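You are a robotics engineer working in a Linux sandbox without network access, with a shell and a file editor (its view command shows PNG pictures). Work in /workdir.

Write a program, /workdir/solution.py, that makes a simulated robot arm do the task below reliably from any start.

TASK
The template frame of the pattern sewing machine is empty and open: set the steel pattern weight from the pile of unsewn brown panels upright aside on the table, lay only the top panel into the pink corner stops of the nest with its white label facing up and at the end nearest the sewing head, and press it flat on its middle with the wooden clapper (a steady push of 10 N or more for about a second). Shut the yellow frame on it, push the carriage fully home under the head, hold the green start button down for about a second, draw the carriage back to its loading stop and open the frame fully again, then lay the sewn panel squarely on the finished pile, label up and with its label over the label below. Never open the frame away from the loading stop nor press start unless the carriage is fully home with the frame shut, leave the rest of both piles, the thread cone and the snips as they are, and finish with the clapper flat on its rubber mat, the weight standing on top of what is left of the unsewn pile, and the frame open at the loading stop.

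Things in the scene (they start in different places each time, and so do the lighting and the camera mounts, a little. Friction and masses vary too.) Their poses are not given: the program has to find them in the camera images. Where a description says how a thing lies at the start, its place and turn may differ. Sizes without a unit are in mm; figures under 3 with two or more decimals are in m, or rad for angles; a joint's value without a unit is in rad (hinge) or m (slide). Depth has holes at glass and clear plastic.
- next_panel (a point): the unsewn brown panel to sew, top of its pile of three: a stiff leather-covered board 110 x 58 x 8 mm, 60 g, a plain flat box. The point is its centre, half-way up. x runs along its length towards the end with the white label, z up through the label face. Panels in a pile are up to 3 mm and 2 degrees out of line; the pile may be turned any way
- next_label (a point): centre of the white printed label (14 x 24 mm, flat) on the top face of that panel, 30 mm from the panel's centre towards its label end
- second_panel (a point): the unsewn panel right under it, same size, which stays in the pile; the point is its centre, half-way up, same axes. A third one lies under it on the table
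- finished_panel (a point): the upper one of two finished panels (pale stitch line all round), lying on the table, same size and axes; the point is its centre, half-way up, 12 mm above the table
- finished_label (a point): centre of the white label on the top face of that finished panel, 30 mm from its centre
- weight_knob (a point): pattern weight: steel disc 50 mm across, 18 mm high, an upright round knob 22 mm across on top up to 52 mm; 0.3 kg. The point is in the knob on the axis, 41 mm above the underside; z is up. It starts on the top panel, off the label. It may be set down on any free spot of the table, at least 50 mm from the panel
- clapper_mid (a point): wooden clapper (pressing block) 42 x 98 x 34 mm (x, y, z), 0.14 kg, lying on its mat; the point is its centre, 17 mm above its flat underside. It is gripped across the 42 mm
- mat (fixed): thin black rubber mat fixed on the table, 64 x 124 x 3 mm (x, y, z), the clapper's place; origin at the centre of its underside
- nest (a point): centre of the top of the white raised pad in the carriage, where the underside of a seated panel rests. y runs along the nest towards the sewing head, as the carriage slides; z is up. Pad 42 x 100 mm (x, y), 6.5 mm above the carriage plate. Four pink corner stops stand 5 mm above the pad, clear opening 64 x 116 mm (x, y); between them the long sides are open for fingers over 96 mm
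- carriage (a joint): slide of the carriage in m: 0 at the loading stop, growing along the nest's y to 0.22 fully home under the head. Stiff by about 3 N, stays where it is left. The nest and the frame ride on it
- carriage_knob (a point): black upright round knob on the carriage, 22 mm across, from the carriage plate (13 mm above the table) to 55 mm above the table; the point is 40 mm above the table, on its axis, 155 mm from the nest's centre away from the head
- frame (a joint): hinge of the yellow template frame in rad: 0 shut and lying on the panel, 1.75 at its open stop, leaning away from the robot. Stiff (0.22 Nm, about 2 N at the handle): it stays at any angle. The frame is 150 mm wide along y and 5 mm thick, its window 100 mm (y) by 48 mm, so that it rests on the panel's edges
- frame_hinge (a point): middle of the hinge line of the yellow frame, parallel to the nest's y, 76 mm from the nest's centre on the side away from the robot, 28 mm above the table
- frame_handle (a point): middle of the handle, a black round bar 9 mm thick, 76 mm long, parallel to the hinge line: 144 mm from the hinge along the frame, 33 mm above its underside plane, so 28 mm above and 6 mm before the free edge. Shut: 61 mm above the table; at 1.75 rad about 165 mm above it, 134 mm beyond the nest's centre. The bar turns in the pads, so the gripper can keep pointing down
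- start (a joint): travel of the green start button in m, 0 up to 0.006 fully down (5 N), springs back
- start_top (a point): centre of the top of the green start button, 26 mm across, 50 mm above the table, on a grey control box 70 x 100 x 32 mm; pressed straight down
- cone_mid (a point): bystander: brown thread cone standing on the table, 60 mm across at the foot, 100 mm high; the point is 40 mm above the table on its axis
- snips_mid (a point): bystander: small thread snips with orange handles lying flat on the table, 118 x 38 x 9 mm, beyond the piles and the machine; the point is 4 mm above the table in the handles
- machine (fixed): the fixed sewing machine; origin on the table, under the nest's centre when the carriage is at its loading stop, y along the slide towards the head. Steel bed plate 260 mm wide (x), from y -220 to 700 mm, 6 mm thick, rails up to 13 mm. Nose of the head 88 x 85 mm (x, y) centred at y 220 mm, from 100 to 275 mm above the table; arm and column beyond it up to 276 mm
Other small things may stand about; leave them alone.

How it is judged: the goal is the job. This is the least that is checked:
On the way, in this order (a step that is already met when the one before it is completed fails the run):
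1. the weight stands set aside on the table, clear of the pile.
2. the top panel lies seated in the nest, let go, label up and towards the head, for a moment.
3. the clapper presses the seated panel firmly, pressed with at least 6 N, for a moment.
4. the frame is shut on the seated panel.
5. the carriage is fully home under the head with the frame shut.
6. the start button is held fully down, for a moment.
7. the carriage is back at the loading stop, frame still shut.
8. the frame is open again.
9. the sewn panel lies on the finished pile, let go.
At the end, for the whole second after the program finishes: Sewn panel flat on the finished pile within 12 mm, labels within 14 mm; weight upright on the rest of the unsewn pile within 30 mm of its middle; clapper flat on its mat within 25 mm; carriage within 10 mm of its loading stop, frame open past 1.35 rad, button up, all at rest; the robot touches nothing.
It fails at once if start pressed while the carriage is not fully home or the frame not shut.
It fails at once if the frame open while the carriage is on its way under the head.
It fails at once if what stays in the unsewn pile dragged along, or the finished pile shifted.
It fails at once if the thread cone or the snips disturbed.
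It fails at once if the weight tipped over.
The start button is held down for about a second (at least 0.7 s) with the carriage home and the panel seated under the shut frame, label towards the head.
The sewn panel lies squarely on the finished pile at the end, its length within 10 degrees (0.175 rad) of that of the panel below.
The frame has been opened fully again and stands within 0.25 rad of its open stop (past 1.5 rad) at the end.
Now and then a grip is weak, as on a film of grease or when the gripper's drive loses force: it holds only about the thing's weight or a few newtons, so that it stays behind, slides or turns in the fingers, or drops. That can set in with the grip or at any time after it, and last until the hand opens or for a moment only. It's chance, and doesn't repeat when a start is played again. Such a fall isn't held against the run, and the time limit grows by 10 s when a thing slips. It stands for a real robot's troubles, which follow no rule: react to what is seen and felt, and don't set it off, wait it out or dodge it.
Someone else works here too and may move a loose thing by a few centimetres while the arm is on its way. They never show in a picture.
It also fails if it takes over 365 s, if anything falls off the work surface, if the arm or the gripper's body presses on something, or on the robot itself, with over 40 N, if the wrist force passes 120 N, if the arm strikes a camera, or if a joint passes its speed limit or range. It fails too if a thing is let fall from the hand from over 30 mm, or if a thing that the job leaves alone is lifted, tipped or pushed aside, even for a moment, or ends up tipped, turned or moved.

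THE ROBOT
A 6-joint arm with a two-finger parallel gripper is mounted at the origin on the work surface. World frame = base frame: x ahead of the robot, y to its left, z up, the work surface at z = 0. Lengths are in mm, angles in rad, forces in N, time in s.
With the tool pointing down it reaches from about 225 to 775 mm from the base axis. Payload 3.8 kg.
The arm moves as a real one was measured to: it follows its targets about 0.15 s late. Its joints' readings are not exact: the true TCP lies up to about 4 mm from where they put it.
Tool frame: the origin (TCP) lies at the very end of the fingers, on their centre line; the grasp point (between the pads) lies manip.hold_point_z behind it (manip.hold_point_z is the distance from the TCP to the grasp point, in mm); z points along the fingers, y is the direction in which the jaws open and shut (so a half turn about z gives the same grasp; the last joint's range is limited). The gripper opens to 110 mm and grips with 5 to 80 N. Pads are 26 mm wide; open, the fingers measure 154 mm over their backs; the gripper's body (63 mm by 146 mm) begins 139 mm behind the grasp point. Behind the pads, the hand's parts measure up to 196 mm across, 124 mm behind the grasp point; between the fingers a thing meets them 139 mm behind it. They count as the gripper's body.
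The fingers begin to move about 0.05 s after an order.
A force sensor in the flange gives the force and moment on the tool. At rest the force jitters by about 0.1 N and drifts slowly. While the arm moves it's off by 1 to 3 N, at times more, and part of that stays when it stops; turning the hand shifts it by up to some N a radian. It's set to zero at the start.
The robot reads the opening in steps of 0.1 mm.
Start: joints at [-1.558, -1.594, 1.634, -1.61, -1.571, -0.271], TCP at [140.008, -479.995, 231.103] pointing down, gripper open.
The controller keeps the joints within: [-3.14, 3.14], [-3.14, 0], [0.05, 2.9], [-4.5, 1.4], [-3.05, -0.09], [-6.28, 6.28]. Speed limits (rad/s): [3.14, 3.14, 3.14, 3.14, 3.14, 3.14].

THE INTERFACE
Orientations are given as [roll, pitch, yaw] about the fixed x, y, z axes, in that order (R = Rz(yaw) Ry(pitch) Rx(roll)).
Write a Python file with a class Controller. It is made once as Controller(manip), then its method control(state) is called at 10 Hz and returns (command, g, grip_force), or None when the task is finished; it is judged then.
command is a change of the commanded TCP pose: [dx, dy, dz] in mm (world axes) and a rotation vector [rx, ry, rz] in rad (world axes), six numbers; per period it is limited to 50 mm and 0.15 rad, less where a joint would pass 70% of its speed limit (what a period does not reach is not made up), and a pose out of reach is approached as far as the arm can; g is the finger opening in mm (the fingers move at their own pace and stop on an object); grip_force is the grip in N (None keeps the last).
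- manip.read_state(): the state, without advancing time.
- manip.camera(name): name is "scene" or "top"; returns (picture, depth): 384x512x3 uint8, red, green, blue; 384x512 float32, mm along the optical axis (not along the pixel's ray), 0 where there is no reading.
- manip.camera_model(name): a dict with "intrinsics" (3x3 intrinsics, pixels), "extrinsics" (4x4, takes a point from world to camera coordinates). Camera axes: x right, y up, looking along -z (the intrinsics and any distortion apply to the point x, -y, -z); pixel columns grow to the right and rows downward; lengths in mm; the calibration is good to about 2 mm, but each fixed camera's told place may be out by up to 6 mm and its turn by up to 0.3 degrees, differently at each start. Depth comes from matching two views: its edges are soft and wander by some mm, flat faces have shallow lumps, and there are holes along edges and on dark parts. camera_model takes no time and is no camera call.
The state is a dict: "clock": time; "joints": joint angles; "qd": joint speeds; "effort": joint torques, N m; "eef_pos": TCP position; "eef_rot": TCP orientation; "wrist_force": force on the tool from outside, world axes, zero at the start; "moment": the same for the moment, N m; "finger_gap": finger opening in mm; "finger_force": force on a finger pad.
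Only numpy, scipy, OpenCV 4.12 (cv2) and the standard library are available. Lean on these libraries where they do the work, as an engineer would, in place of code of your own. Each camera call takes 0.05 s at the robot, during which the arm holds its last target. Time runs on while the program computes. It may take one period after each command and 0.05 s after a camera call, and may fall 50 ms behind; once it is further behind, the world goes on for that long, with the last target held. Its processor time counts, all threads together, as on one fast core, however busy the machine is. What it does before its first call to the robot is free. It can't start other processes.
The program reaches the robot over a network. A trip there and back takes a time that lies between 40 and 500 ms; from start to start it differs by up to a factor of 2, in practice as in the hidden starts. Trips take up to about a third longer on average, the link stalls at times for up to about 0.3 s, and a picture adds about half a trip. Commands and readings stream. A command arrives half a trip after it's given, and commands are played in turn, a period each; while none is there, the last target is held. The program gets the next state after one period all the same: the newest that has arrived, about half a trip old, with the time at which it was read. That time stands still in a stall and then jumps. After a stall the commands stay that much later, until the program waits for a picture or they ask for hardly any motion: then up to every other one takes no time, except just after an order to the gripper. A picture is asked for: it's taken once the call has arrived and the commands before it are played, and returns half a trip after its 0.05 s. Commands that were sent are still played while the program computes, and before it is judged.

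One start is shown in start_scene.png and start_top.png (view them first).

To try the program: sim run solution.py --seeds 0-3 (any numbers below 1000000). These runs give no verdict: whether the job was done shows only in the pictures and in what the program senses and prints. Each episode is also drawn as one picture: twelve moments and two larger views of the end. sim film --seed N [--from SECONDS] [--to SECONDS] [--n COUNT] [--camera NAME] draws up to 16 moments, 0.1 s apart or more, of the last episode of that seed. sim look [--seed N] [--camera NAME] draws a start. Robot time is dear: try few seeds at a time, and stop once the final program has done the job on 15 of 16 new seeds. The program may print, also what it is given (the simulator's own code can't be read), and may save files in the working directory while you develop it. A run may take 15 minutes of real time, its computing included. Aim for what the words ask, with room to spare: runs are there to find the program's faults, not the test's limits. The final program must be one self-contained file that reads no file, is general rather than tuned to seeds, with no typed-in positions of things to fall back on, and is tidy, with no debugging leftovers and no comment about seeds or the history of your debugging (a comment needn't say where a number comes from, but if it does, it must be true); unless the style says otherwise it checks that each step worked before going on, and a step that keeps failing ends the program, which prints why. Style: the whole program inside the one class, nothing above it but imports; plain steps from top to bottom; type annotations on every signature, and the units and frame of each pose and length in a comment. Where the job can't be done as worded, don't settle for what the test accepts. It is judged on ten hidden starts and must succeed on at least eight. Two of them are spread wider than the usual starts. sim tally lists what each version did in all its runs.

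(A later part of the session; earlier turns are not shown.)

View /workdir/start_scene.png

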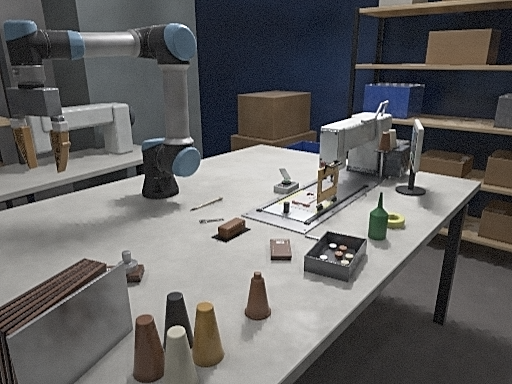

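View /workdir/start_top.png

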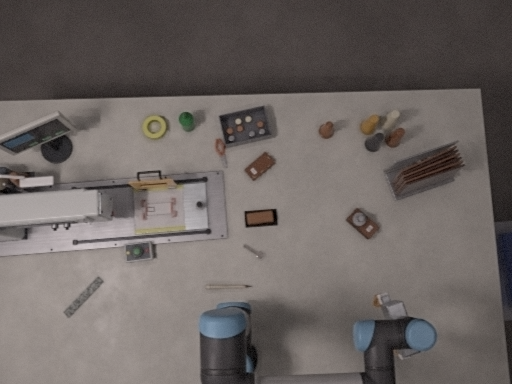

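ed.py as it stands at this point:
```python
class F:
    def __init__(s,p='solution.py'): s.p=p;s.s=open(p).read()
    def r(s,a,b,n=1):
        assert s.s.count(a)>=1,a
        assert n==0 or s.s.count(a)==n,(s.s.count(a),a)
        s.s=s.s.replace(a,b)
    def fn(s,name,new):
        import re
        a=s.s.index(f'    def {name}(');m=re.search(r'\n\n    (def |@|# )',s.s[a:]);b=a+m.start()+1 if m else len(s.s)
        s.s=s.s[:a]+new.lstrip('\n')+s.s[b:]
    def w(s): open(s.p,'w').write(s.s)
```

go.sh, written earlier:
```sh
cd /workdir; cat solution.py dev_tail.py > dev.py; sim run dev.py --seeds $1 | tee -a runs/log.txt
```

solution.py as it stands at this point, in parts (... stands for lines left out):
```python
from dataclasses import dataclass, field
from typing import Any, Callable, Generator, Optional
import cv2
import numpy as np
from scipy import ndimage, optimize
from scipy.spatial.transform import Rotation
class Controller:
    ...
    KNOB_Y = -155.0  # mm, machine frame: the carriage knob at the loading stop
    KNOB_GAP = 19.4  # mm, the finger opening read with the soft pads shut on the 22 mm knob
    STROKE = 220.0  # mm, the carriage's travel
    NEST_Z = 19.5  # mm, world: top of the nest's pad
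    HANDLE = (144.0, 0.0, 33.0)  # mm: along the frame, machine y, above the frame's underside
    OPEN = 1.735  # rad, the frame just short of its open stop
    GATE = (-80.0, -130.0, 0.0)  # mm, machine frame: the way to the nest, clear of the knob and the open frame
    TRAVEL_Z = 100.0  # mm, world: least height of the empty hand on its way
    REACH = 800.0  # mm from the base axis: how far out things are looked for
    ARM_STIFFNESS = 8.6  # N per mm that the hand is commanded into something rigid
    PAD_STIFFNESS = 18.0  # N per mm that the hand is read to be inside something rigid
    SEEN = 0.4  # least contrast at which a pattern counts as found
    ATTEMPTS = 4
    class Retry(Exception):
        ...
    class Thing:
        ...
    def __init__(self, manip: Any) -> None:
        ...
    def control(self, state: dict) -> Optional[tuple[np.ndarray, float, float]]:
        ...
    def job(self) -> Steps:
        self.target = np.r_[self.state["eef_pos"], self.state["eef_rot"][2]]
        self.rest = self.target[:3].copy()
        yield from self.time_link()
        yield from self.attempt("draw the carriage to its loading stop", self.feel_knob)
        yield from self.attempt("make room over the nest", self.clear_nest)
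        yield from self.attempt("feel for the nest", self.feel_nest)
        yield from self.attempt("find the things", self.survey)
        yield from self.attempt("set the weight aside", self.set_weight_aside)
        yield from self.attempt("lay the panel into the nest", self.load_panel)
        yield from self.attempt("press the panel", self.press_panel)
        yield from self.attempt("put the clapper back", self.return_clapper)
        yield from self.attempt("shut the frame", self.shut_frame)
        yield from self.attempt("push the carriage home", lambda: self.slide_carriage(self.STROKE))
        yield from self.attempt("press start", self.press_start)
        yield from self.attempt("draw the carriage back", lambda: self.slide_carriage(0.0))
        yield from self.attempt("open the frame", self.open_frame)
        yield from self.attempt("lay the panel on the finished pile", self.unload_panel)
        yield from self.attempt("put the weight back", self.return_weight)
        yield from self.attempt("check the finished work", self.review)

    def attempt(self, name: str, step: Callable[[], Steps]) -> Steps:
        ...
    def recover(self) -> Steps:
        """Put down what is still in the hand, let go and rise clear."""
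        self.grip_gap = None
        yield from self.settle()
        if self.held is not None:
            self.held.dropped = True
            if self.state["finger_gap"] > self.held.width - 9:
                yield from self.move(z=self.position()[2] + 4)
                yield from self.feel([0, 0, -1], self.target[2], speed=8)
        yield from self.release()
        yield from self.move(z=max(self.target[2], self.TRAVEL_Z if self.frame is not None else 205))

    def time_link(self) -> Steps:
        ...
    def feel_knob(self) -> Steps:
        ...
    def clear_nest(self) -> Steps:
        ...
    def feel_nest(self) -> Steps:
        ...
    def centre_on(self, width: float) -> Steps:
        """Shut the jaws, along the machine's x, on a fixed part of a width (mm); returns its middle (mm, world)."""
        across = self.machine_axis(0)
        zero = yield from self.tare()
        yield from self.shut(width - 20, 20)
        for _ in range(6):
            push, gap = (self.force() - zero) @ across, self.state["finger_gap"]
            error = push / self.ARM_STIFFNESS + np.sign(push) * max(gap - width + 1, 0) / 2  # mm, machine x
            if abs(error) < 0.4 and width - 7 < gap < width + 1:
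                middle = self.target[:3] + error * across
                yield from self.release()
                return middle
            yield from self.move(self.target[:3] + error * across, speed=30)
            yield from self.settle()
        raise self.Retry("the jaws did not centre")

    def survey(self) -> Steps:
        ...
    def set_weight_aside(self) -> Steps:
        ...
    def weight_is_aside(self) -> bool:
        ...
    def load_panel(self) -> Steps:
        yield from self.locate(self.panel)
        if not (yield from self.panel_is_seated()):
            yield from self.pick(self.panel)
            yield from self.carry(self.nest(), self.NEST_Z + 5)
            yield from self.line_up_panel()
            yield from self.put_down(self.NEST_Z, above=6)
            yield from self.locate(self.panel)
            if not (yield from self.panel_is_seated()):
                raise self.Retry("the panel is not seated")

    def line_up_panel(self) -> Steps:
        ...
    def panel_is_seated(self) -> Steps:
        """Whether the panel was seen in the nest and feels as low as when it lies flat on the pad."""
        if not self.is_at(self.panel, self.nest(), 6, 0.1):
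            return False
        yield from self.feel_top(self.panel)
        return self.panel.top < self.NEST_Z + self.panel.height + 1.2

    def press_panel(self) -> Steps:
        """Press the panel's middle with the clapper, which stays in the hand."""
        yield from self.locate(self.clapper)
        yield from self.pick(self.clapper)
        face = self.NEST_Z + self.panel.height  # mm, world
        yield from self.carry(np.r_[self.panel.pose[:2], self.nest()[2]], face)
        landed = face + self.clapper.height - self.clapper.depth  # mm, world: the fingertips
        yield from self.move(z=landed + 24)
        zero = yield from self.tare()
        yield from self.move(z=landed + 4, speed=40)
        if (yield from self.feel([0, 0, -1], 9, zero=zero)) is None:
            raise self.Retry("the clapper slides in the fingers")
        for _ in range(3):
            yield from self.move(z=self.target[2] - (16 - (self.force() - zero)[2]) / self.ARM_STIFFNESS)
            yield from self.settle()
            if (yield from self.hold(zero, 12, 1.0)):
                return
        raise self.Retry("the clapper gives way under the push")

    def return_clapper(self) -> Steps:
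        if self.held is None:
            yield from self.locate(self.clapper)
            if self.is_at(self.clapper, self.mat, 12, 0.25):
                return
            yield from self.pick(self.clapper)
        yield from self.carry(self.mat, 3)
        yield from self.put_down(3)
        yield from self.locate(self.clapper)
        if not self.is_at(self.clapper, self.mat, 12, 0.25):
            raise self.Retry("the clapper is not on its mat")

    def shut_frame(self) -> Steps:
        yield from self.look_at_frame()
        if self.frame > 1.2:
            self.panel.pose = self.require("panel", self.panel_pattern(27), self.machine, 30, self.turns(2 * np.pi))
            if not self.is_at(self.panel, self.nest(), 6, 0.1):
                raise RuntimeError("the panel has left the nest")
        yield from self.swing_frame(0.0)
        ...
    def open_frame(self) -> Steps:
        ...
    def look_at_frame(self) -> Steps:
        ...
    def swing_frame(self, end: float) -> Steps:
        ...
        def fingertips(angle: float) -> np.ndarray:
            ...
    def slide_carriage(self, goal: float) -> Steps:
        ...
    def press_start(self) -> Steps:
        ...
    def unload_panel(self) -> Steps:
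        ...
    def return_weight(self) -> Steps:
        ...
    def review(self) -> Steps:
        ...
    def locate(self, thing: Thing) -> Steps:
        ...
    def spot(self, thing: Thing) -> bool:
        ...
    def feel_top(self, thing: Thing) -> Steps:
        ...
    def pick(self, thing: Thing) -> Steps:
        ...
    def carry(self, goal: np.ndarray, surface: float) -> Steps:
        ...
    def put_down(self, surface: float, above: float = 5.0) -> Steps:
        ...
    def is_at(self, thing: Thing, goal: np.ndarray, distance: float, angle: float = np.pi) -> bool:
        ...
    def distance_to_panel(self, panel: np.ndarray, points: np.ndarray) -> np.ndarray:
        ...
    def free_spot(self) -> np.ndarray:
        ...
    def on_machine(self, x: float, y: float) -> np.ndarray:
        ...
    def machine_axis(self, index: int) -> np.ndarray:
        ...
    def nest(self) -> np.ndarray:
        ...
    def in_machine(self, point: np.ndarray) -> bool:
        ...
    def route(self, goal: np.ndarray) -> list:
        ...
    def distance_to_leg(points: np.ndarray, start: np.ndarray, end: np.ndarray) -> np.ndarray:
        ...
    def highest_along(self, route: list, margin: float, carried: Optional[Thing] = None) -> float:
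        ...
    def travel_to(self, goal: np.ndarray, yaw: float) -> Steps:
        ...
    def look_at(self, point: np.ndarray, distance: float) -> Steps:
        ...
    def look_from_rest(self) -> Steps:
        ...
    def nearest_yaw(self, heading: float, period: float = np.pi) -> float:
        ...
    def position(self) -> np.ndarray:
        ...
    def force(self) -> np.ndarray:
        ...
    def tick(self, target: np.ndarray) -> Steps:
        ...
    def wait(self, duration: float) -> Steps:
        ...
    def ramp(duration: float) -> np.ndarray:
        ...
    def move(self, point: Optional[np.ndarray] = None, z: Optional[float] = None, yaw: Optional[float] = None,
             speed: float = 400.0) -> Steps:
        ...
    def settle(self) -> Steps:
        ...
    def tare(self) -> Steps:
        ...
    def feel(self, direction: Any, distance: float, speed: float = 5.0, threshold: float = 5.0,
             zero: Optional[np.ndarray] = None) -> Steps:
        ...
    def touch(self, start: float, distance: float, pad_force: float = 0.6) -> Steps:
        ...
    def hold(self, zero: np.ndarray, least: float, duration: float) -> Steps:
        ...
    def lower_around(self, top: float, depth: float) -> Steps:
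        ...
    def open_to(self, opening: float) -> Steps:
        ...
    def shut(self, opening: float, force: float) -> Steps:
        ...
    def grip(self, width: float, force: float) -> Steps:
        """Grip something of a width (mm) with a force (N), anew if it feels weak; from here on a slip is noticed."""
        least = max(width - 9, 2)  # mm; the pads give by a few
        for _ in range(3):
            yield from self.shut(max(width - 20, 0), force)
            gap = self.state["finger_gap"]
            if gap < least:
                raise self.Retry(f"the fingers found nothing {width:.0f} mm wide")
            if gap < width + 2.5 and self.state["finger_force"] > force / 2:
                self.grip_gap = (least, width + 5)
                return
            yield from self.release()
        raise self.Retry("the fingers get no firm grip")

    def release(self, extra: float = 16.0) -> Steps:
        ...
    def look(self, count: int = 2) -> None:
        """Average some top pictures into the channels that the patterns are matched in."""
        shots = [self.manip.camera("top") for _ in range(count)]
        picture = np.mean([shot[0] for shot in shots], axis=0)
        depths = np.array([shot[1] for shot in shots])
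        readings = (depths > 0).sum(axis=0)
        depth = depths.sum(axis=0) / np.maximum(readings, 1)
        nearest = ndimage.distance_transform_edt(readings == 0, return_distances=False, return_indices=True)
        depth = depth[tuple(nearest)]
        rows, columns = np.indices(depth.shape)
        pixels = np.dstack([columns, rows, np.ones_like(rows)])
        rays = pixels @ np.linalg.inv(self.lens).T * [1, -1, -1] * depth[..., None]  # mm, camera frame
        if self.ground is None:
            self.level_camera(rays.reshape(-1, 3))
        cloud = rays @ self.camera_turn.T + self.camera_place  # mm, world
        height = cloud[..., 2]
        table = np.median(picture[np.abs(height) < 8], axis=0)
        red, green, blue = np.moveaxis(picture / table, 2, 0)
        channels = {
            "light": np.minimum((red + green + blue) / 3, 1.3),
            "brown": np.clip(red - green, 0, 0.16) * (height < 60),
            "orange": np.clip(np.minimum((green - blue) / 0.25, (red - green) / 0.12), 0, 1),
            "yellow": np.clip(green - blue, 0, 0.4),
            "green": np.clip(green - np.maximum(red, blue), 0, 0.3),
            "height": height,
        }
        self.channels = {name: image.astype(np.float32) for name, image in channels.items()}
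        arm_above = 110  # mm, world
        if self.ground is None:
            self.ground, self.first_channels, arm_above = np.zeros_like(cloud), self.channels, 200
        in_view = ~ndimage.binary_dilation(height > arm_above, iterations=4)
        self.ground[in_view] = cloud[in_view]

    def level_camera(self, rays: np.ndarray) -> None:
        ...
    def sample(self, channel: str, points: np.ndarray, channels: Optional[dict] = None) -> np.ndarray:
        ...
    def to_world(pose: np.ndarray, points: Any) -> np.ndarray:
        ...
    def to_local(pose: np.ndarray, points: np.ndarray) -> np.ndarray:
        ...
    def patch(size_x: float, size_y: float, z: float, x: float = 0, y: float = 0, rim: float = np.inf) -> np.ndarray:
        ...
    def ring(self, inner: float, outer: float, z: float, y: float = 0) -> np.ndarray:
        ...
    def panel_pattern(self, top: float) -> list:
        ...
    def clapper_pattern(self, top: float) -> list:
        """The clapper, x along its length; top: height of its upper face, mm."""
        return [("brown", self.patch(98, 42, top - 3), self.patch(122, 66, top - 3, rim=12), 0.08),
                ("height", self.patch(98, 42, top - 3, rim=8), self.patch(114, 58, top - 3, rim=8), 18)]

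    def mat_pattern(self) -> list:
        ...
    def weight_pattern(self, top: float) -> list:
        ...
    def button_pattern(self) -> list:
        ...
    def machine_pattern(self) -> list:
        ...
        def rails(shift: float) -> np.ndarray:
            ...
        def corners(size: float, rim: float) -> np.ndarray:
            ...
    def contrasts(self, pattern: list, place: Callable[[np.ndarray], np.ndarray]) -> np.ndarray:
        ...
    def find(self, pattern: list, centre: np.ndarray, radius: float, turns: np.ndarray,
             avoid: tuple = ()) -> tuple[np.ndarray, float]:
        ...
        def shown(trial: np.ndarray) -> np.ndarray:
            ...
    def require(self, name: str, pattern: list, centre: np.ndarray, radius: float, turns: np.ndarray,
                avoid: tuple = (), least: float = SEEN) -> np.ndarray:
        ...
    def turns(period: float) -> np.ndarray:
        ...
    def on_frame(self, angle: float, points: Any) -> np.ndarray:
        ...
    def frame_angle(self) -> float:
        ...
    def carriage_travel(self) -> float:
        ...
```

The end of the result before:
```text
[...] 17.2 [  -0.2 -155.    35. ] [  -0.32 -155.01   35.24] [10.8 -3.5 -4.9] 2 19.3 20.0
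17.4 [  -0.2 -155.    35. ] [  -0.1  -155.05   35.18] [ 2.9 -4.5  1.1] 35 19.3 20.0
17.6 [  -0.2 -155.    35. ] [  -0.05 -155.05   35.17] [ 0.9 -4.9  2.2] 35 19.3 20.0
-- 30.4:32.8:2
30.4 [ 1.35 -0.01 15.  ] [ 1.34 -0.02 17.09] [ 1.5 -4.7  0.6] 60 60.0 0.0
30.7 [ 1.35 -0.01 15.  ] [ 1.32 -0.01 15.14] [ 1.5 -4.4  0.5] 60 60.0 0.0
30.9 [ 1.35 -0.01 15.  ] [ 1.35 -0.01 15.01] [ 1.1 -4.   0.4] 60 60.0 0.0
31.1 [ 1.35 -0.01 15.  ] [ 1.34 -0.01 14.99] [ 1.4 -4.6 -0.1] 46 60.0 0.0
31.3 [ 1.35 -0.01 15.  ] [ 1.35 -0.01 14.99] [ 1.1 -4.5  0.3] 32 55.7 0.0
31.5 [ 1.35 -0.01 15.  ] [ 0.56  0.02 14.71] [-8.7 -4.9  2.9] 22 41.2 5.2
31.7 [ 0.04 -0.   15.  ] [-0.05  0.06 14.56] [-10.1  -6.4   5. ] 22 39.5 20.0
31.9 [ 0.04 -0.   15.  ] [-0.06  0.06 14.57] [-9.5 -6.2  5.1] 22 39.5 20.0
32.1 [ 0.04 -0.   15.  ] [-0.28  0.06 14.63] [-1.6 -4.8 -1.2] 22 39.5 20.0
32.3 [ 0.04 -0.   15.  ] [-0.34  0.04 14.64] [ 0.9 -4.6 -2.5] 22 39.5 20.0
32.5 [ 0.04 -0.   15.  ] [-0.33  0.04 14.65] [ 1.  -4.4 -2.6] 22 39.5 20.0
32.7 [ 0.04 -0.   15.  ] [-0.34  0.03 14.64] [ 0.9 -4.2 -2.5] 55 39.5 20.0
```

```bash
cd /workdir; python3 - <<'E'
from ed import F
f=F()
f.r("(height < 60)","(height < 80)")
f.r("self.patch(122, 66, top - 3, rim=12), 0.08)","self.patch(138, 82, top - 3, rim=14), 0.08)")
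f.r("least = max(width - 9, 2)","least = max(width - 12, 2)")
f.r("self.held.width - 9","self.held.width - 12")
f.r('''            error = push / self.ARM_STIFFNESS + np.sign(push) * max(gap - width + 1, 0) / 2  # mm, machine x
            if abs(error) < 0.4 and width - 7 < gap < width + 1:
                middle = self.target[:3] + error * across
                yield from self.release()
                return middle
            yield from self.move(self.target[:3] + error * across, speed=30)
            yield from self.settle()
''','''            if abs(push) < 5 and width - 7 < gap < width:
                middle = self.position() + push / self.PAD_STIFFNESS * across
                yield from self.release()
                return middle
            error = push / self.ARM_STIFFNESS + np.sign(push) * max(gap - width + 1, 0) / 2  # mm, machine x
            yield from self.move(self.target[:3] + error * across, speed=30)
            yield from self.wait(self.lag + 0.1)
            yield from self.settle()
''')
f.fn("press_panel",'''
    def press_panel(self) -> Steps:
        """Press the panel's middle with the clapper, which stays in the hand."""
        yield from self.locate(self.clapper)
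        yield from self.pick(self.clapper)
        face = self.NEST_Z + self.panel.height  # mm, world
        yield from self.carry(np.r_[self.panel.pose[:2], self.nest()[2]], face)
        landed = face + self.clapper.height - self.clapper.depth  # mm, world: the fingertips
        yield from self.move(z=landed + 24)
        zero = yield from self.tare()
        yield from self.move(z=landed + 4, speed=50)
        for _ in range(3):
            if (yield from self.push_steadily(zero, landed - 6)):
                return
            print("The clapper slides in the fingers; gripping it anew.")
            yield from self.release()
            yield from self.move(z=landed)
            yield from self.settle()
            yield from self.grip(self.clapper.width, 25)
            self.held = self.clapper
        raise self.Retry("the clapper keeps sliding in the fingers")

    def push_steadily(self, zero: np.ndarray, lowest: float) -> Steps:
        """Push down with 16 N for a second, the TCP staying above lowest (mm, world); False if that cannot be kept up."""
        if (yield from self.feel([0, 0, -1], self.target[2] - lowest, speed=4, threshold=7, zero=zero)) is None:
            return False
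        for _ in range(3):
            yield from self.move(z=self.target[2] - (16 - (self.force() - zero)[2]) / self.ARM_STIFFNESS)
            yield from self.wait(self.lag + 0.2)
            if (yield from self.hold(zero, 12, 1.0)):
                return True
        return False
''')
f.fn("put_down",'''
    def put_down(self, surface: float) -> Steps:
        """Set the held thing on a surface (mm, world) and let go.

        In a slippery grip it lands unfelt, so the fingertips stop short of the surface in any case.
        """
        thing = self.held
        tips = thing.height - thing.depth  # mm above its underside
        zero = self.force()
        yield from self.move(z=min(self.target[2], surface + tips + 5), speed=80)
        lowest = surface + max(tips - 5, 1)  # mm, world
        contact = yield from self.feel([0, 0, -1], self.target[2] - lowest, speed=4, zero=zero)
        if contact is not None:
            yield from self.move(z=contact[2] - 0.2)
        yield from self.release()
        thing.top = surface + thing.height
''')
f.r("self.put_down(self.NEST_Z, above=6)","self.put_down(self.NEST_Z)")
f.w()
E
cat > df.py <<'E'
import pickle,sys,numpy as np,cv2,glob,os
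fs=sorted(glob.glob('runs/*.pkl'),key=os.path.getmtime)[-int(sys.argv[1]):];o=[]
for p in fs:
    r=pickle.load(open(p,'rb'));S=r['shots']
    g=lambda L:np.mean([s[2][0] for s in L],0)[100:300,130:430,::-1]
    t=[s[0] for s in S if s[0]>15][0]
    a=g(S[:3]);b=g([s for s in S if s[0]==t]);c=g(S[-2:])
    im=np.hstack([np.dstack([a.mean(2),x.mean(2),x.mean(2)]) for x in(b,c)]).astype('u1');cv2.putText(im,p[5:11],(3,12),0,.45,(0,255,255));o.append(im)
while len(o)%2:o.append(o[0]*0)
cv2.imwrite('a.png',cv2.resize(np.vstack([np.hstack(o[i:i+2]) for i in range(0,len(o),2)]),None,fx=1.5,fy=1.5))
E
python3 df.py 7
cat > t2.py <<'E'
import pickle,sys,numpy as np
from solution import Controller
np.set_printoptions(precision=2,suppress=True)
def mk(id):
    r=pickle.load(open(f'runs/{id}.pkl','rb'))
    class M:
        def camera_model(s,n): return r['model']
        def camera(s,n): return s.q.pop(0)
    c=Controller(M())
    def at(t):
        t=min({s[0] for s in r['shots']},key=lambda x:abs(x-t));c.manip.q=[s[2] for s in r['shots'] if s[0]==t];c.look(len(c.manip.q))
    at(0);c.machine=r['machine'].copy();return c,at
if __name__=='__main__':
  for id,ts in(('932847',(93.5,116.6,118.4,133.6,151.4)),('685627',(88,110,112,114))):
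    c,at=mk(id)
    for t in ts:
        at(t);k=c.clapper;k.pose=c.nest() if t>100 else np.array([390.,-200,0]);k.top=37;k.dropped=True;ok=c.spot(k)
        print(t,ok,k.pose-c.nest(),k.top,c.contrasts(k.pattern(k.top),lambda q:c.to_world(k.pose,q)))
E
python3 t2.py
```

View /workdir/a.png

```text
93.5 True [ -93.24 -415.68    0.26] 34.81248474121094 [1.29 1.14]
116.6 True [-3.37 -4.77 -0.04] 61.39799118041992 [1.17 1.32]
118.4 True [-3.99 -5.08 -0.04] 60.90575408935547 [1.18 1.33]
133.6 True [-10.19  -5.54  -0.02] 59.80615997314453 [1.15 1.38]
151.4 True [-11.07  -5.66  -0.03] 61.567195892333984 [1.16 1.34]
88 True [-123.73 -491.68    0.12] 39.00554656982422 [1.37 1.12]
110 True [ 0.48 -7.45 -0.03] 58.898658752441406 [1.18 1.18]
112 True [ 1.13 -7.64 -0.02] 60.91417694091797 [1.21 1.3 ]
114 True [ 1.64 -7.82 -0.03] 61.573177337646484 [1.16 1.28]
```

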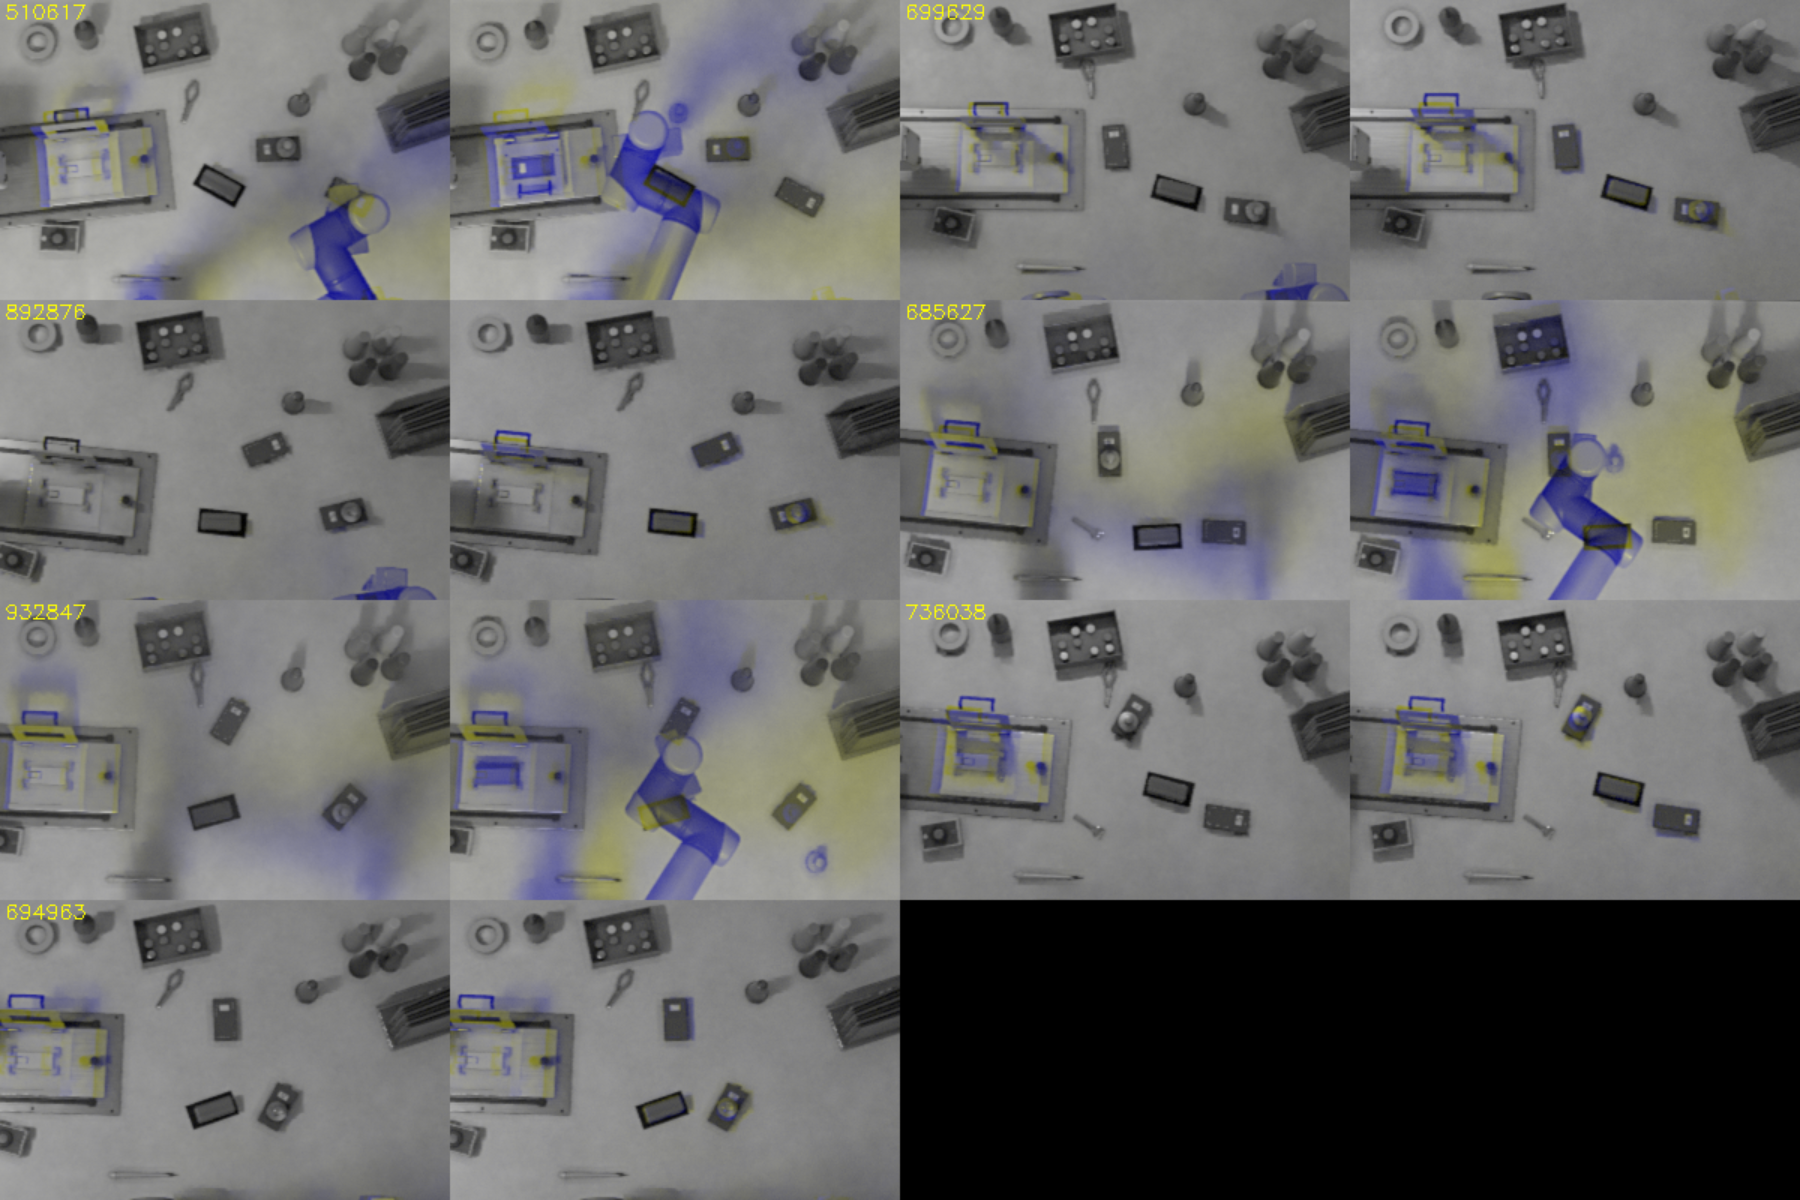

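```bash
cd /workdir; ./go.sh 20-23 | grep -vE "release \(no grip\) (19.3|39.4)|centred" | cut -c1-150
```

```text
seed 20: ran (222.62 s, 5.7 s of it while the program computed)
  peaks (forces smoothed over 0.04 s; joint_speed as a share of its limit): {'wrist_N': 30.75, 'joint_speed': 0.52}
  printed:
    id 951824
       0.6 == draw the carriage to its loading stop
       0.6   frame 1.56
      11.0   felt [  -0.13 -161.18   34.84] F [-2.68 25.91  1.58]
      16.3 == make room over the nest
      21.0   grip 9 6.2 20.0 dF [-1.19 -0.32 -0.27]
      23.8 == feel for the nest
      27.2   touch 21.0
      30.8 == find the things
      35.1   req machine d [-0.56 -2.53 -0.11] [0.87 1.04 0.98 0.99]
      35.1   frame 1.74
      35.1   camshift [1.06 2.07 0.  ] z 1.49 lag 0.39 machine [537.01 205.96   0.01] piles [ 416.75 -455.15    4.03] [ 601.62 -180.3     2.36] mat [ 
      35.1 == set the weight aside
      39.1   spot weight True [ 430.07 -444.42    0.15] d [ 0.24 -0.49] top 76.0 [0.99 1.24] 
      43.0   touch 76.1
      46.7   grip 22 19.2 25.0 dF [ 0.08 -0.66  0.2 ]
      52.5   felt [  27.01 -609.85   30.92] F [-1.05  2.11 13.63]
      54.8   spot weight True [ 564.58 -401.24    0.03] d [-4.65  2.4 ] top 52.0 [1.09 0.92] 
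      54.8 == lay the panel into the nest
      56.4   spot panel True [ 416.64 -454.58    4.04] d [-0.11  0.57] top 24.0 [0.74 0.89 0.75] 
      60.5   touch 24.1
      63.3   grip 58 55.4 25.0 dF [0.31 0.   0.2 ]
      75.4   felt [ -0.13 -90.9   37.48] F [1.22 5.06 0.04]
      79.2   felt [ 0.75 -1.79 22.42] F [-2.05 -8.48 14.16]
      82.2   spot panel True [537.05 205.47   1.59] d [-0.72  1.3 ] top 27.5 [0.9  1.04 0.96] 
      87.2   touch 27.5
      87.4 == press the panel
      90.9   spot clapper True [ 490.75 -263.6     1.97] d [-4.07  2.28] top 37.0 [1.14 1.04] 
      94.8   touch 37.0
      98.4   grip 42 40.7 24.6 dF [0.46 0.49 0.19]
     107.8   felt [ 1.09 -0.32 42.22] F [-4.1  -9.48 23.26]
     110.2 == put the clapper back
     118.7   felt [ -44.96 -472.75   17.77] F [-7.71 -0.47 24.67]
     120.9   spot clapper True [ 495.04 -268.46    1.94] d [-1.06 -1.3 ] top 37.0 [1.28 1.03] 
     120.9 == shut the frame
     123.3   frame 1.74
     123.3   req panel d [ 0.05 -0.55 90.57] [0.91 1.06 0.87]
     128.9   grip 9 6.2 20.0 dF [-1.66 -0.08 -0.42]
     138.1   touch 63.4
     138.5 == push the carriage home
     142.7   grip 22 19.2 25.0 dF [ 0.02 -2.08 -0.33]
     147.6   felt [-0.07 64.45 33.03] F [ -1.29 -24.18   8.91]
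     148.7 == press start
     154.4   felt [-168.2    69.88   44.35] F [-5.64 -8.9  28.62]
     155.2 == draw the carriage back
     159.4   grip 22 19.2 25.0 dF [ 0.3  -1.15  0.08]
     164.6   felt [   0.1  -155.29   32.83] F [ 9.13 16.78 -2.44]
     165.7 == open the frame
     170.6   grip 9 6.2 20.0 dF [-0.79 -0.03  0.76]
     177.9   frame 1.74
     177.9 == lay the panel on the finished pile
     179.7   req finished pile d [ 0.41 -0.65 -0.59] [0.92 1.1  0.85]
     181.6   spot panel True [537.09 205.49   1.59] d [0.04 0.08] top 27.5 [0.9  1.06 0.86] 
     186.5   touch 27.5
     189.0   grip 58 55.4 25.0 dF [-0.04  0.13 -0.16]
     197.1   felt [  62.33 -387.85   19.04] F [ 1.61 -6.62 14.55]
     199.4   spot panel True [ 600.71 -180.11    2.36] d [-1.95  1.22] top 24.0 [1.06 1.12 0.94] 
     199.4 == put the weight back
     201.4   req unsewn pile d [-0.49  0.63 -0.15] [0.78 0.89 0.76]
     203.0   spot weight True [ 567.07 -399.95    0.11] d [2.49 1.29] top 52.0 [1.14 0.93] 
     206.8   touch 52.4
     210.7   grip 22 19.2 25.0 dF [-0.32  0.02  0.05]
     216.7   felt [-126.04 -660.     46.83] F [ 1.75 -5.77 14.95]
     218.8   spot weight True [ 418.19 -460.02    0.12] d [ 1.57 -4.92] top 68.0 [1.08 1.14] 
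     218.8 == check the finished work
     220.2   spot clapper True [ 494.86 -268.75    1.93] d [-0.18 -0.29] top 37.0 [1.55 1.03] 
     220.2   spot weight True [ 419.1  -459.63    0.06] d [0.91 0.39] top 68.0 [1.06 1.15] 
    The job is done.
     220.2 peaks [0, 26, 3, 29, 4, 14, 17, 26, 26, 11, 26, 31, 19, 19, 16, 16, 11]
seed 21: ran (222.45 s, 5.61 s of it while the program computed)
  peaks (forces smoothed over 0.04 s; joint_speed as a share of its limit): {'wrist_N': 41.63, 'joint_speed': 0.52}
  printed:
    id 710890
       0.5 == draw the carriage to its loading stop
       0.5   frame 1.6
      10.8   felt [  -0.17 -159.63   34.9 ] F [ 8.41 40.24 -9.08]
      16.7 == make room over the nest
      21.4   grip 9 6.2 20.0 dF [-1.04  0.09  0.33]
      24.1 == feel for the nest
      27.3   touch 21.0
      31.6 == find the things
      36.0   req machine d [-0.77 -4.11 -0.49] [0.69 0.92 0.75 1.11]
      36.0   frame 1.74
      36.0   camshift [3.53 2.43 0.  ] z 1.48 lag 0.3 machine [501.46 276.26  -0.08] piles [ 454.07 -391.06    5.62] [ 647.43 -148.48    5.99] mat [ 3
      36.0 == set the weight aside
      39.8   spot weight True [ 440.11 -379.14    0.16] d [-0.51 -0.16] top 76.0 [1.12 1.12] 
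      43.7   touch 76.1
      47.3   grip 22 19.2 25.0 dF [-0.4  -0.78 -0.28]
      52.7   felt [  93.79 -570.07   30.75] F [-1.17  1.22 11.71]
      54.9   spot weight True [ 552.05 -297.41    0.01] d [1.56 1.98] top 52.0 [1.09 0.81] 
      54.9 == lay the panel into the nest
      56.4   spot panel True [ 453.62 -390.55    5.62] d [-0.45  0.51] top 24.0 [1.4  1.2  1.09] 
      60.6   touch 24.1
      63.4   grip 58 55.4 25.0 dF [-0.45  0.14 -0.02]
      74.5   felt [ -0.13 -89.02  37.64] F [ 0.22 12.36 -0.58]
      78.2   felt [ 0.69  0.23 22.61] F [-4.11 -1.94 15.4 ]
      81.3   spot panel True [501.12 276.75   1.47] d [-1.04  0.3 ] top 27.5 [0.83 0.67 0.96] 
      86.1   touch 27.5
      86.3 == press the panel
      90.1   spot clapper True [ 368.32 -271.61    1.08] d [0.28 0.35] top 37.0 [1.66 1.08] 
      94.1   touch 36.8
      98.1   release (no grip) 41.697 3.708179220557213
      99.0   grip 42 39.9 25.0 dF [ 0.05 -0.38 -0.24]
     108.2   felt [ 0.27  0.7  41.89] F [-4.08 -1.71 15.45]
     109.8 == put the clapper back
     118.8   felt [ -90.   -557.92   17.44] F [-7.72  7.11 20.35]
     121.0   spot clapper True [ 370.3  -272.93    1.16] d [2.09 0.01] top 37.0 [1.67 1.09] 
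     121.0 == shut the frame
     123.7   frame 1.74
     123.7   req panel d [-0.11  0.56 88.55] [0.82 0.68 0.98]
     128.9   grip 9 4.7 20.0 dF [ 0.79  0.29 -0.85]
     138.4   touch 62.1
     138.8 == push the carriage home
     143.0   grip 22 17.8 25.0 dF [-0.19 -1.86  0.4 ]
     147.8   felt [-0.1  64.48 32.94] F [ -9.68 -19.65  11.77]
     148.9 == press start
     154.7   felt [-189.1    96.64   43.19] F [-5.19 -2.95 18.19]
     155.5 == draw the carriage back
     159.7   grip 22 17.8 25.0 dF [-0.36 -2.54 -0.12]
     164.8   felt [   0.08 -155.73   32.91] F [ 7.22 20.79 -7.39]
     165.9 == open the frame
     170.8   grip 9 4.7 20.0 dF [-1.17 -0.18  0.71]
     178.1   frame 1.74
     178.1 == lay the panel on the finished pile
     180.1   req finished pile d [ 0.74 -0.18 -0.2 ] [1.11 1.15 0.95]
     182.2   spot panel True [501.17 277.21   1.46] d [-0.18  0.39] top 27.5 [0.8  0.67 0.87] 
     187.1   touch 27.2
     189.6   grip 58 53.3 25.0 dF [-0.23  0.05  0.  ]
     198.4   felt [ 179.9  -412.31   18.51] F [-2.2  -1.12 10.23]
     200.7   spot panel True [ 649.1  -147.85    6.02] d [0.46 1.  ] top 24.0 [1.19 0.91 0.96] 
     200.7 == put the weight back
     202.6   req unsewn pile d [-0.95  0.2   0.69] [1.42 1.33 1.22]
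     204.0   spot weight True [ 551.89 -297.59    0.08] d [-0.15 -0.18] top 52.0 [1.07 0.88] 
     207.6   touch 52.0
     211.2   grip 22 17.8 25.0 dF [ 0.26 -0.39 -0.47]
     216.7   felt [   4.09 -669.01   45.61] F [-0.02 -0.67  5.87]
     218.7   spot weight True [ 454.42 -388.22    0.05] d [1.08 2.82] top 68.0 [1.02 1.  ] 
     218.7 == check the finished work
     220.2   spot clapper True [ 370.78 -274.03    1.21] d [ 0.48 -1.1 ] top 37.0 [1.69 1.06] 
     220.2   spot weight True [ 457.13 -388.66   -0.02] d [ 2.71 -0.44] top 68.0 [1.05 1.06] 
    The job is done.
     220.2 peaks [0, 43, 2, 16, 2, 12, 16, 18, 23, 7, 25, 19, 23, 17, 11, 6, 3]
seed 22: ran (228.39 s, 5.55 s of it while the program computed)
  peaks (forces smoothed over 0.04 s; joint_speed as a share of its limit): {'wrist_N': 44.53, 'joint_speed': 0.51}
  printed:
    id 538834
       0.6 == draw the carriage to its loading stop
       0.6   frame 1.62
      11.4   felt [  -0.02 -168.46   34.83] F [ 0.05 25.11  6.51]
      17.4 == make room over the nest
      22.2   grip 9 6.2 20.0 dF [-1.27  0.21 -0.41]
      24.9 == feel for the nest
      28.1   touch 20.8
      32.7 == find the things
      36.6   req machine d [-3.54 -7.05 -0.39] [0.94 1.13 0.99 1.22]
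      36.6   frame 1.74
      36.6   camshift [5.13 5.65 0.  ] z 1.34 lag 0.4 machine [482.56 158.1    0.03] piles [ 630.61 -194.77    3.3 ] [ 508.3  -355.07    3.71] mat [ 3
      36.6 == set the weight aside
      41.1   spot weight True [ 647.17 -197.42    0.1 ] d [-1.82 -0.93] top 76.0 [1.1  1.17] 
      45.1   touch 76.4
      48.9   grip 22 19.2 25.0 dF [-0.63 -0.07  0.91]
      54.9   felt [ 207.93 -147.97   31.14] F [-1.39  1.75 15.02]
      57.4   spot weight True [696.22  20.69  -0.01] d [0.92 3.55] top 52.0 [0.97 0.91] 
      57.4 == lay the panel into the nest
      59.1   spot panel True [ 629.36 -194.43    3.31] d [-1.26  0.34] top 24.0 [1.48 1.21 1.12] 
      63.9   touch 24.4
      67.0   grip 58 53.1 25.0 dF [-0.   0.1  0.1]
      78.3   felt [ -0.15 -96.35  37.33] F [-0.56 11.36  0.22]
      81.8   felt [ 0.7  -7.32 23.58] F [-3.89 -0.56 15.12]
      84.8   spot panel True [481.71 157.07   1.59] d [-1.79  6.25] top 27.5 [1.01 0.86 1.1 ] 
      89.7   touch 27.2
      89.9 == press the panel
      93.2   spot clapper True [ 380.   -262.17    1.17] d [-3.33 -4.16] top 37.0 [1.66 1.07] 
      97.1   touch 36.7
     100.9   grip 42 39.9 25.0 dF [ 0.4  -0.02 -0.14]
     109.3   felt [-0.12 -0.97 41.89] F [-4.81 -0.42 20.91]
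     111.8 == put the clapper back
     120.2   felt [-111.99 -411.81   17.56] F [-8.94  9.35 26.12]
     122.5   spot clapper True [ 385.53 -256.11    1.19] d [1.17 1.11] top 37.0 [1.71 1.07] 
     122.5 == shut the frame
     124.7   frame 1.74
     124.7   req panel d [-1.03 -1.06 89.19] [1.02 0.87 1.12]
     130.3   grip 9 4.7 20.0 dF [ 0.71  0.11 -0.22]
     140.0   touch 61.9
     140.4 == push the carriage home
     144.6   grip 22 17.8 25.0 dF [-0.14 -2.09 -0.04]
     149.8   felt [-0.17 64.96 32.93] F [ -4.76 -17.94   7.75]
     150.9 == press start
     157.0   felt [-164.77  141.38   43.04] F [-5.94 -1.17 23.5 ]
     157.8 == draw the carriage back
     161.9   grip 22 17.8 25.0 dF [0.18 0.51 0.44]
     167.0   felt [   0.22 -155.4    32.86] F [ 2.99 20.64  2.13]
     168.1 == open the frame
     173.0   grip 9 4.7 20.0 dF [-1.1  -0.06  0.68]
     180.4   frame 1.74
     180.4 == lay the panel on the finished pile
     182.8   req finished pile d [ 0.5  -0.46  0.3 ] [1.45 1.5  1.18]
     185.2   spot panel True [481.54 157.01   1.59] d [ 0.02 -0.04] top 27.2 [1.   0.83 1.1 ] 
     190.1   touch 27.1
     192.8   grip 58 53.3 25.0 dF [ 0.01 -0.38  0.31]
     201.4   felt [   9.44 -514.6    18.51] F [ 0.66  1.02 11.27]
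     203.7   spot panel True [ 508.89 -354.35    3.72] d [-0.26  1.56] top 24.0 [1.5  1.46 1.07] 
     203.7 == put the weight back
     205.5   req unsewn pile d [-2.57 -1.21  0.03] [1.49 1.52 1.24]
     207.3   spot weight True [695.51  20.2   -0.05] d [-0.71 -0.49] top 52.0 [0.97 0.99] 
     211.1   touch 52.3
     214.8   grip 22 17.8 25.0 dF [ 0.14 -0.41  0.17]
     221.1   felt [ 134.15 -359.04   46.71] F [-1.35  1.06 16.22]
     223.4   spot weight True [ 626.16 -198.02    0.05] d [-2.45 -1.77] top 68.0 [0.96 0.97] 
     223.4 == check the finished work
     225.8   spot clapper True [ 385.77 -256.71    1.19] d [ 0.25 -0.6 ] top 37.0 [1.71 1.08] 
     225.8   spot weight True [ 627.37 -199.42    0.06] d [ 1.21 -1.4 ] top 68.0 [1.   0.98] 
    The job is done.
     225.8 peaks [0, 47, 5, 16, 4, 15, 16, 22, 29, 8, 20, 24, 21, 20, 11, 16, 5]
seed 23: ran (229.92 s, 5.42 s of it while the program computed)
  peaks (forces smoothed over 0.04 s; joint_speed as a share of its limit): {'wrist_N': 38.29, 'joint_speed': 0.47}
  printed:
    id 866211
       0.6 == draw the carriage to its loading stop
       0.6   frame 1.53
      11.0   felt [  -0.16 -160.18   34.92] F [ 3.39 40.7  -3.65]
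      17.3 == make room over the nest
      22.0   grip 9 6.2 20.0 dF [-0.64 -0.04 -1.42]
      25.0 == feel for the nest
      28.2   touch 20.9
      32.8 == find the things
      37.1   req machine d [-1.09 -8.37 -0.59] [1.13 1.13 1.18 1.5 ]
      37.1   frame 1.75
      37.1   camshift [4.14 6.58 0.  ] z 1.38 lag 0.41 machine [469.86 240.36  -0.07] piles [ 578.59 -245.53    4.06] [ 358.15 -328.95    2.22] mat [ 
      37.1 == set the weight aside
      41.7   spot weight True [ 598.7  -229.87   -0.01] d [-2.16 -1.64] top 76.0 [1.09 1.3 ] 
      45.7   touch 76.3
      49.6   grip 22 19.2 25.0 dF [-0.21  0.2   0.26]
      55.2   felt [ 165.36 -318.78   30.92] F [-3.18 -0.32 15.2 ]
      57.5   spot weight True [608.5  -89.08   0.04] d [-2.74  0.68] top 52.0 [1.07 0.9 ] 
      57.5 == lay the panel into the nest
      59.3   spot panel True [ 578.   -245.22    4.05] d [-0.59  0.31] top 24.0 [1.29 0.87 1.07] 
      63.4   touch 24.3
      66.3   grip 58 55.5 25.0 dF [ 0.15 -0.13 -0.3 ]
      78.7   felt [ -0.16 -92.39  37.58] F [-8.2  13.56 -0.23]
      82.6   felt [ 0.74 -3.16 22.44] F [-11.58  -1.43  15.1 ]
      85.7   spot panel True [469.38 239.99   1.46] d [-1.01  2.84] top 27.5 [1.11 0.92 1.23] 
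      90.7   touch 27.5
      90.9 == press the panel
      94.3   spot clapper True [ 404.63 -180.12    1.09] d [0.81 1.6 ] top 37.0 [1.61 1.07] 
      98.3   touch 36.8
     101.9   grip 42 40.3 24.9 dF [-0.57  0.08  0.4 ]
     110.5   felt [ 0.47 -0.11 42.16] F [-12.76  -1.84  20.73]
     113.0 == put the clapper back
     121.5   felt [ -34.99 -426.18   17.87] F [-19.42  10.53  30.08]
     123.7   spot clapper True [ 402.38 -182.57    1.05] d [-1.14 -0.48] top 37.0 [1.59 1.05] 
     123.7 == shut the frame
     126.2   frame 1.75
     126.2   req panel d [-0.45 -0.33 87.86] [1.1  0.92 1.27]
     131.8   grip 9 6.2 20.0 dF [-4.35 -0.16  1.3 ]
     141.3   touch 63.3
     141.7 == push the carriage home
     145.9   grip 22 19.2 25.0 dF [ 0.62 -1.74 -0.38]
     150.9   felt [-0.25 64.31 33.  ] F [-13.74 -15.    12.79]
     152.0 == press start
     157.8   felt [-183.71   87.5    44.46] F [-13.64  -3.4   29.91]
     158.6 == draw the carriage back
     162.8   grip 22 19.2 25.0 dF [ 0.18 -1.64  0.19]
     168.0   felt [   0.23 -155.3    32.83] F [  6.7   26.16 -10.63]
     169.1 == open the frame
     174.3   grip 9 6.2 20.0 dF [-1.39 -0.06  1.29]
     181.7   frame 1.73
     181.7 == lay the panel on the finished pile
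     184.6   req finished pile d [ 0.27 -0.52  0.32] [1.4  1.05 1.17]
     187.3   spot panel True [469.32 240.04   1.46] d [-0.09  0.01] top 27.5 [1.1  0.92 1.22] 
     192.3   touch 27.5
     195.0   grip 58 55.4 25.0 dF [-0.4   0.19 -0.07]
     203.7   felt [ -68.64 -577.16   18.97] F [-9.6  -0.02 16.45]
     206.0   spot panel True [ 358.77 -327.87    2.22] d [-0.05  2.3 ] top 24.0 [1.43 0.98 1.19] 
     206.0 == put the weight back
     208.1   req unsewn pile d [-0.22  0.64 -2.4 ] [1.32 1.13 1.11]
     209.7   spot weight True [608.81 -90.46   0.03] d [ 0.31 -1.38] top 52.0 [1.02 0.92] 
     213.5   touch 52.2
     217.4   grip 22 19.2 25.0 dF [-0.29 -0.13 -0.17]
     223.3   felt [ 144.46 -476.18   46.86] F [-10.68  -1.91  11.26]
     225.4   spot weight True [ 578.44 -244.4     0.11] d [-0.37  0.77] top 68.0 [1.08 1.11] 
     225.4 == check the finished work
     227.5   spot clapper True [ 403.33 -180.76    1.05] d [0.95 1.81] top 37.0 [1.63 1.09] 
     227.5   spot weight True [ 579.46 -244.62    0.01] d [ 1.02 -0.22] top 68.0 [1.05 1.08] 
    The job is done.
     227.5 peaks [0, 41, 4, 14, 3, 16, 19, 26, 38, 13, 25, 33, 29, 25, 19, 17, 10]
seed 20 drawn, picture: /workdir/pics/film_33_20.png
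seed 21 drawn, picture: /workdir/pics/film_33_21.png
seed 22 drawn, picture: /workdir/pics/film_33_22.png
seed 23 drawn, picture: /workdir/pics/film_33_23.png
4 run
```

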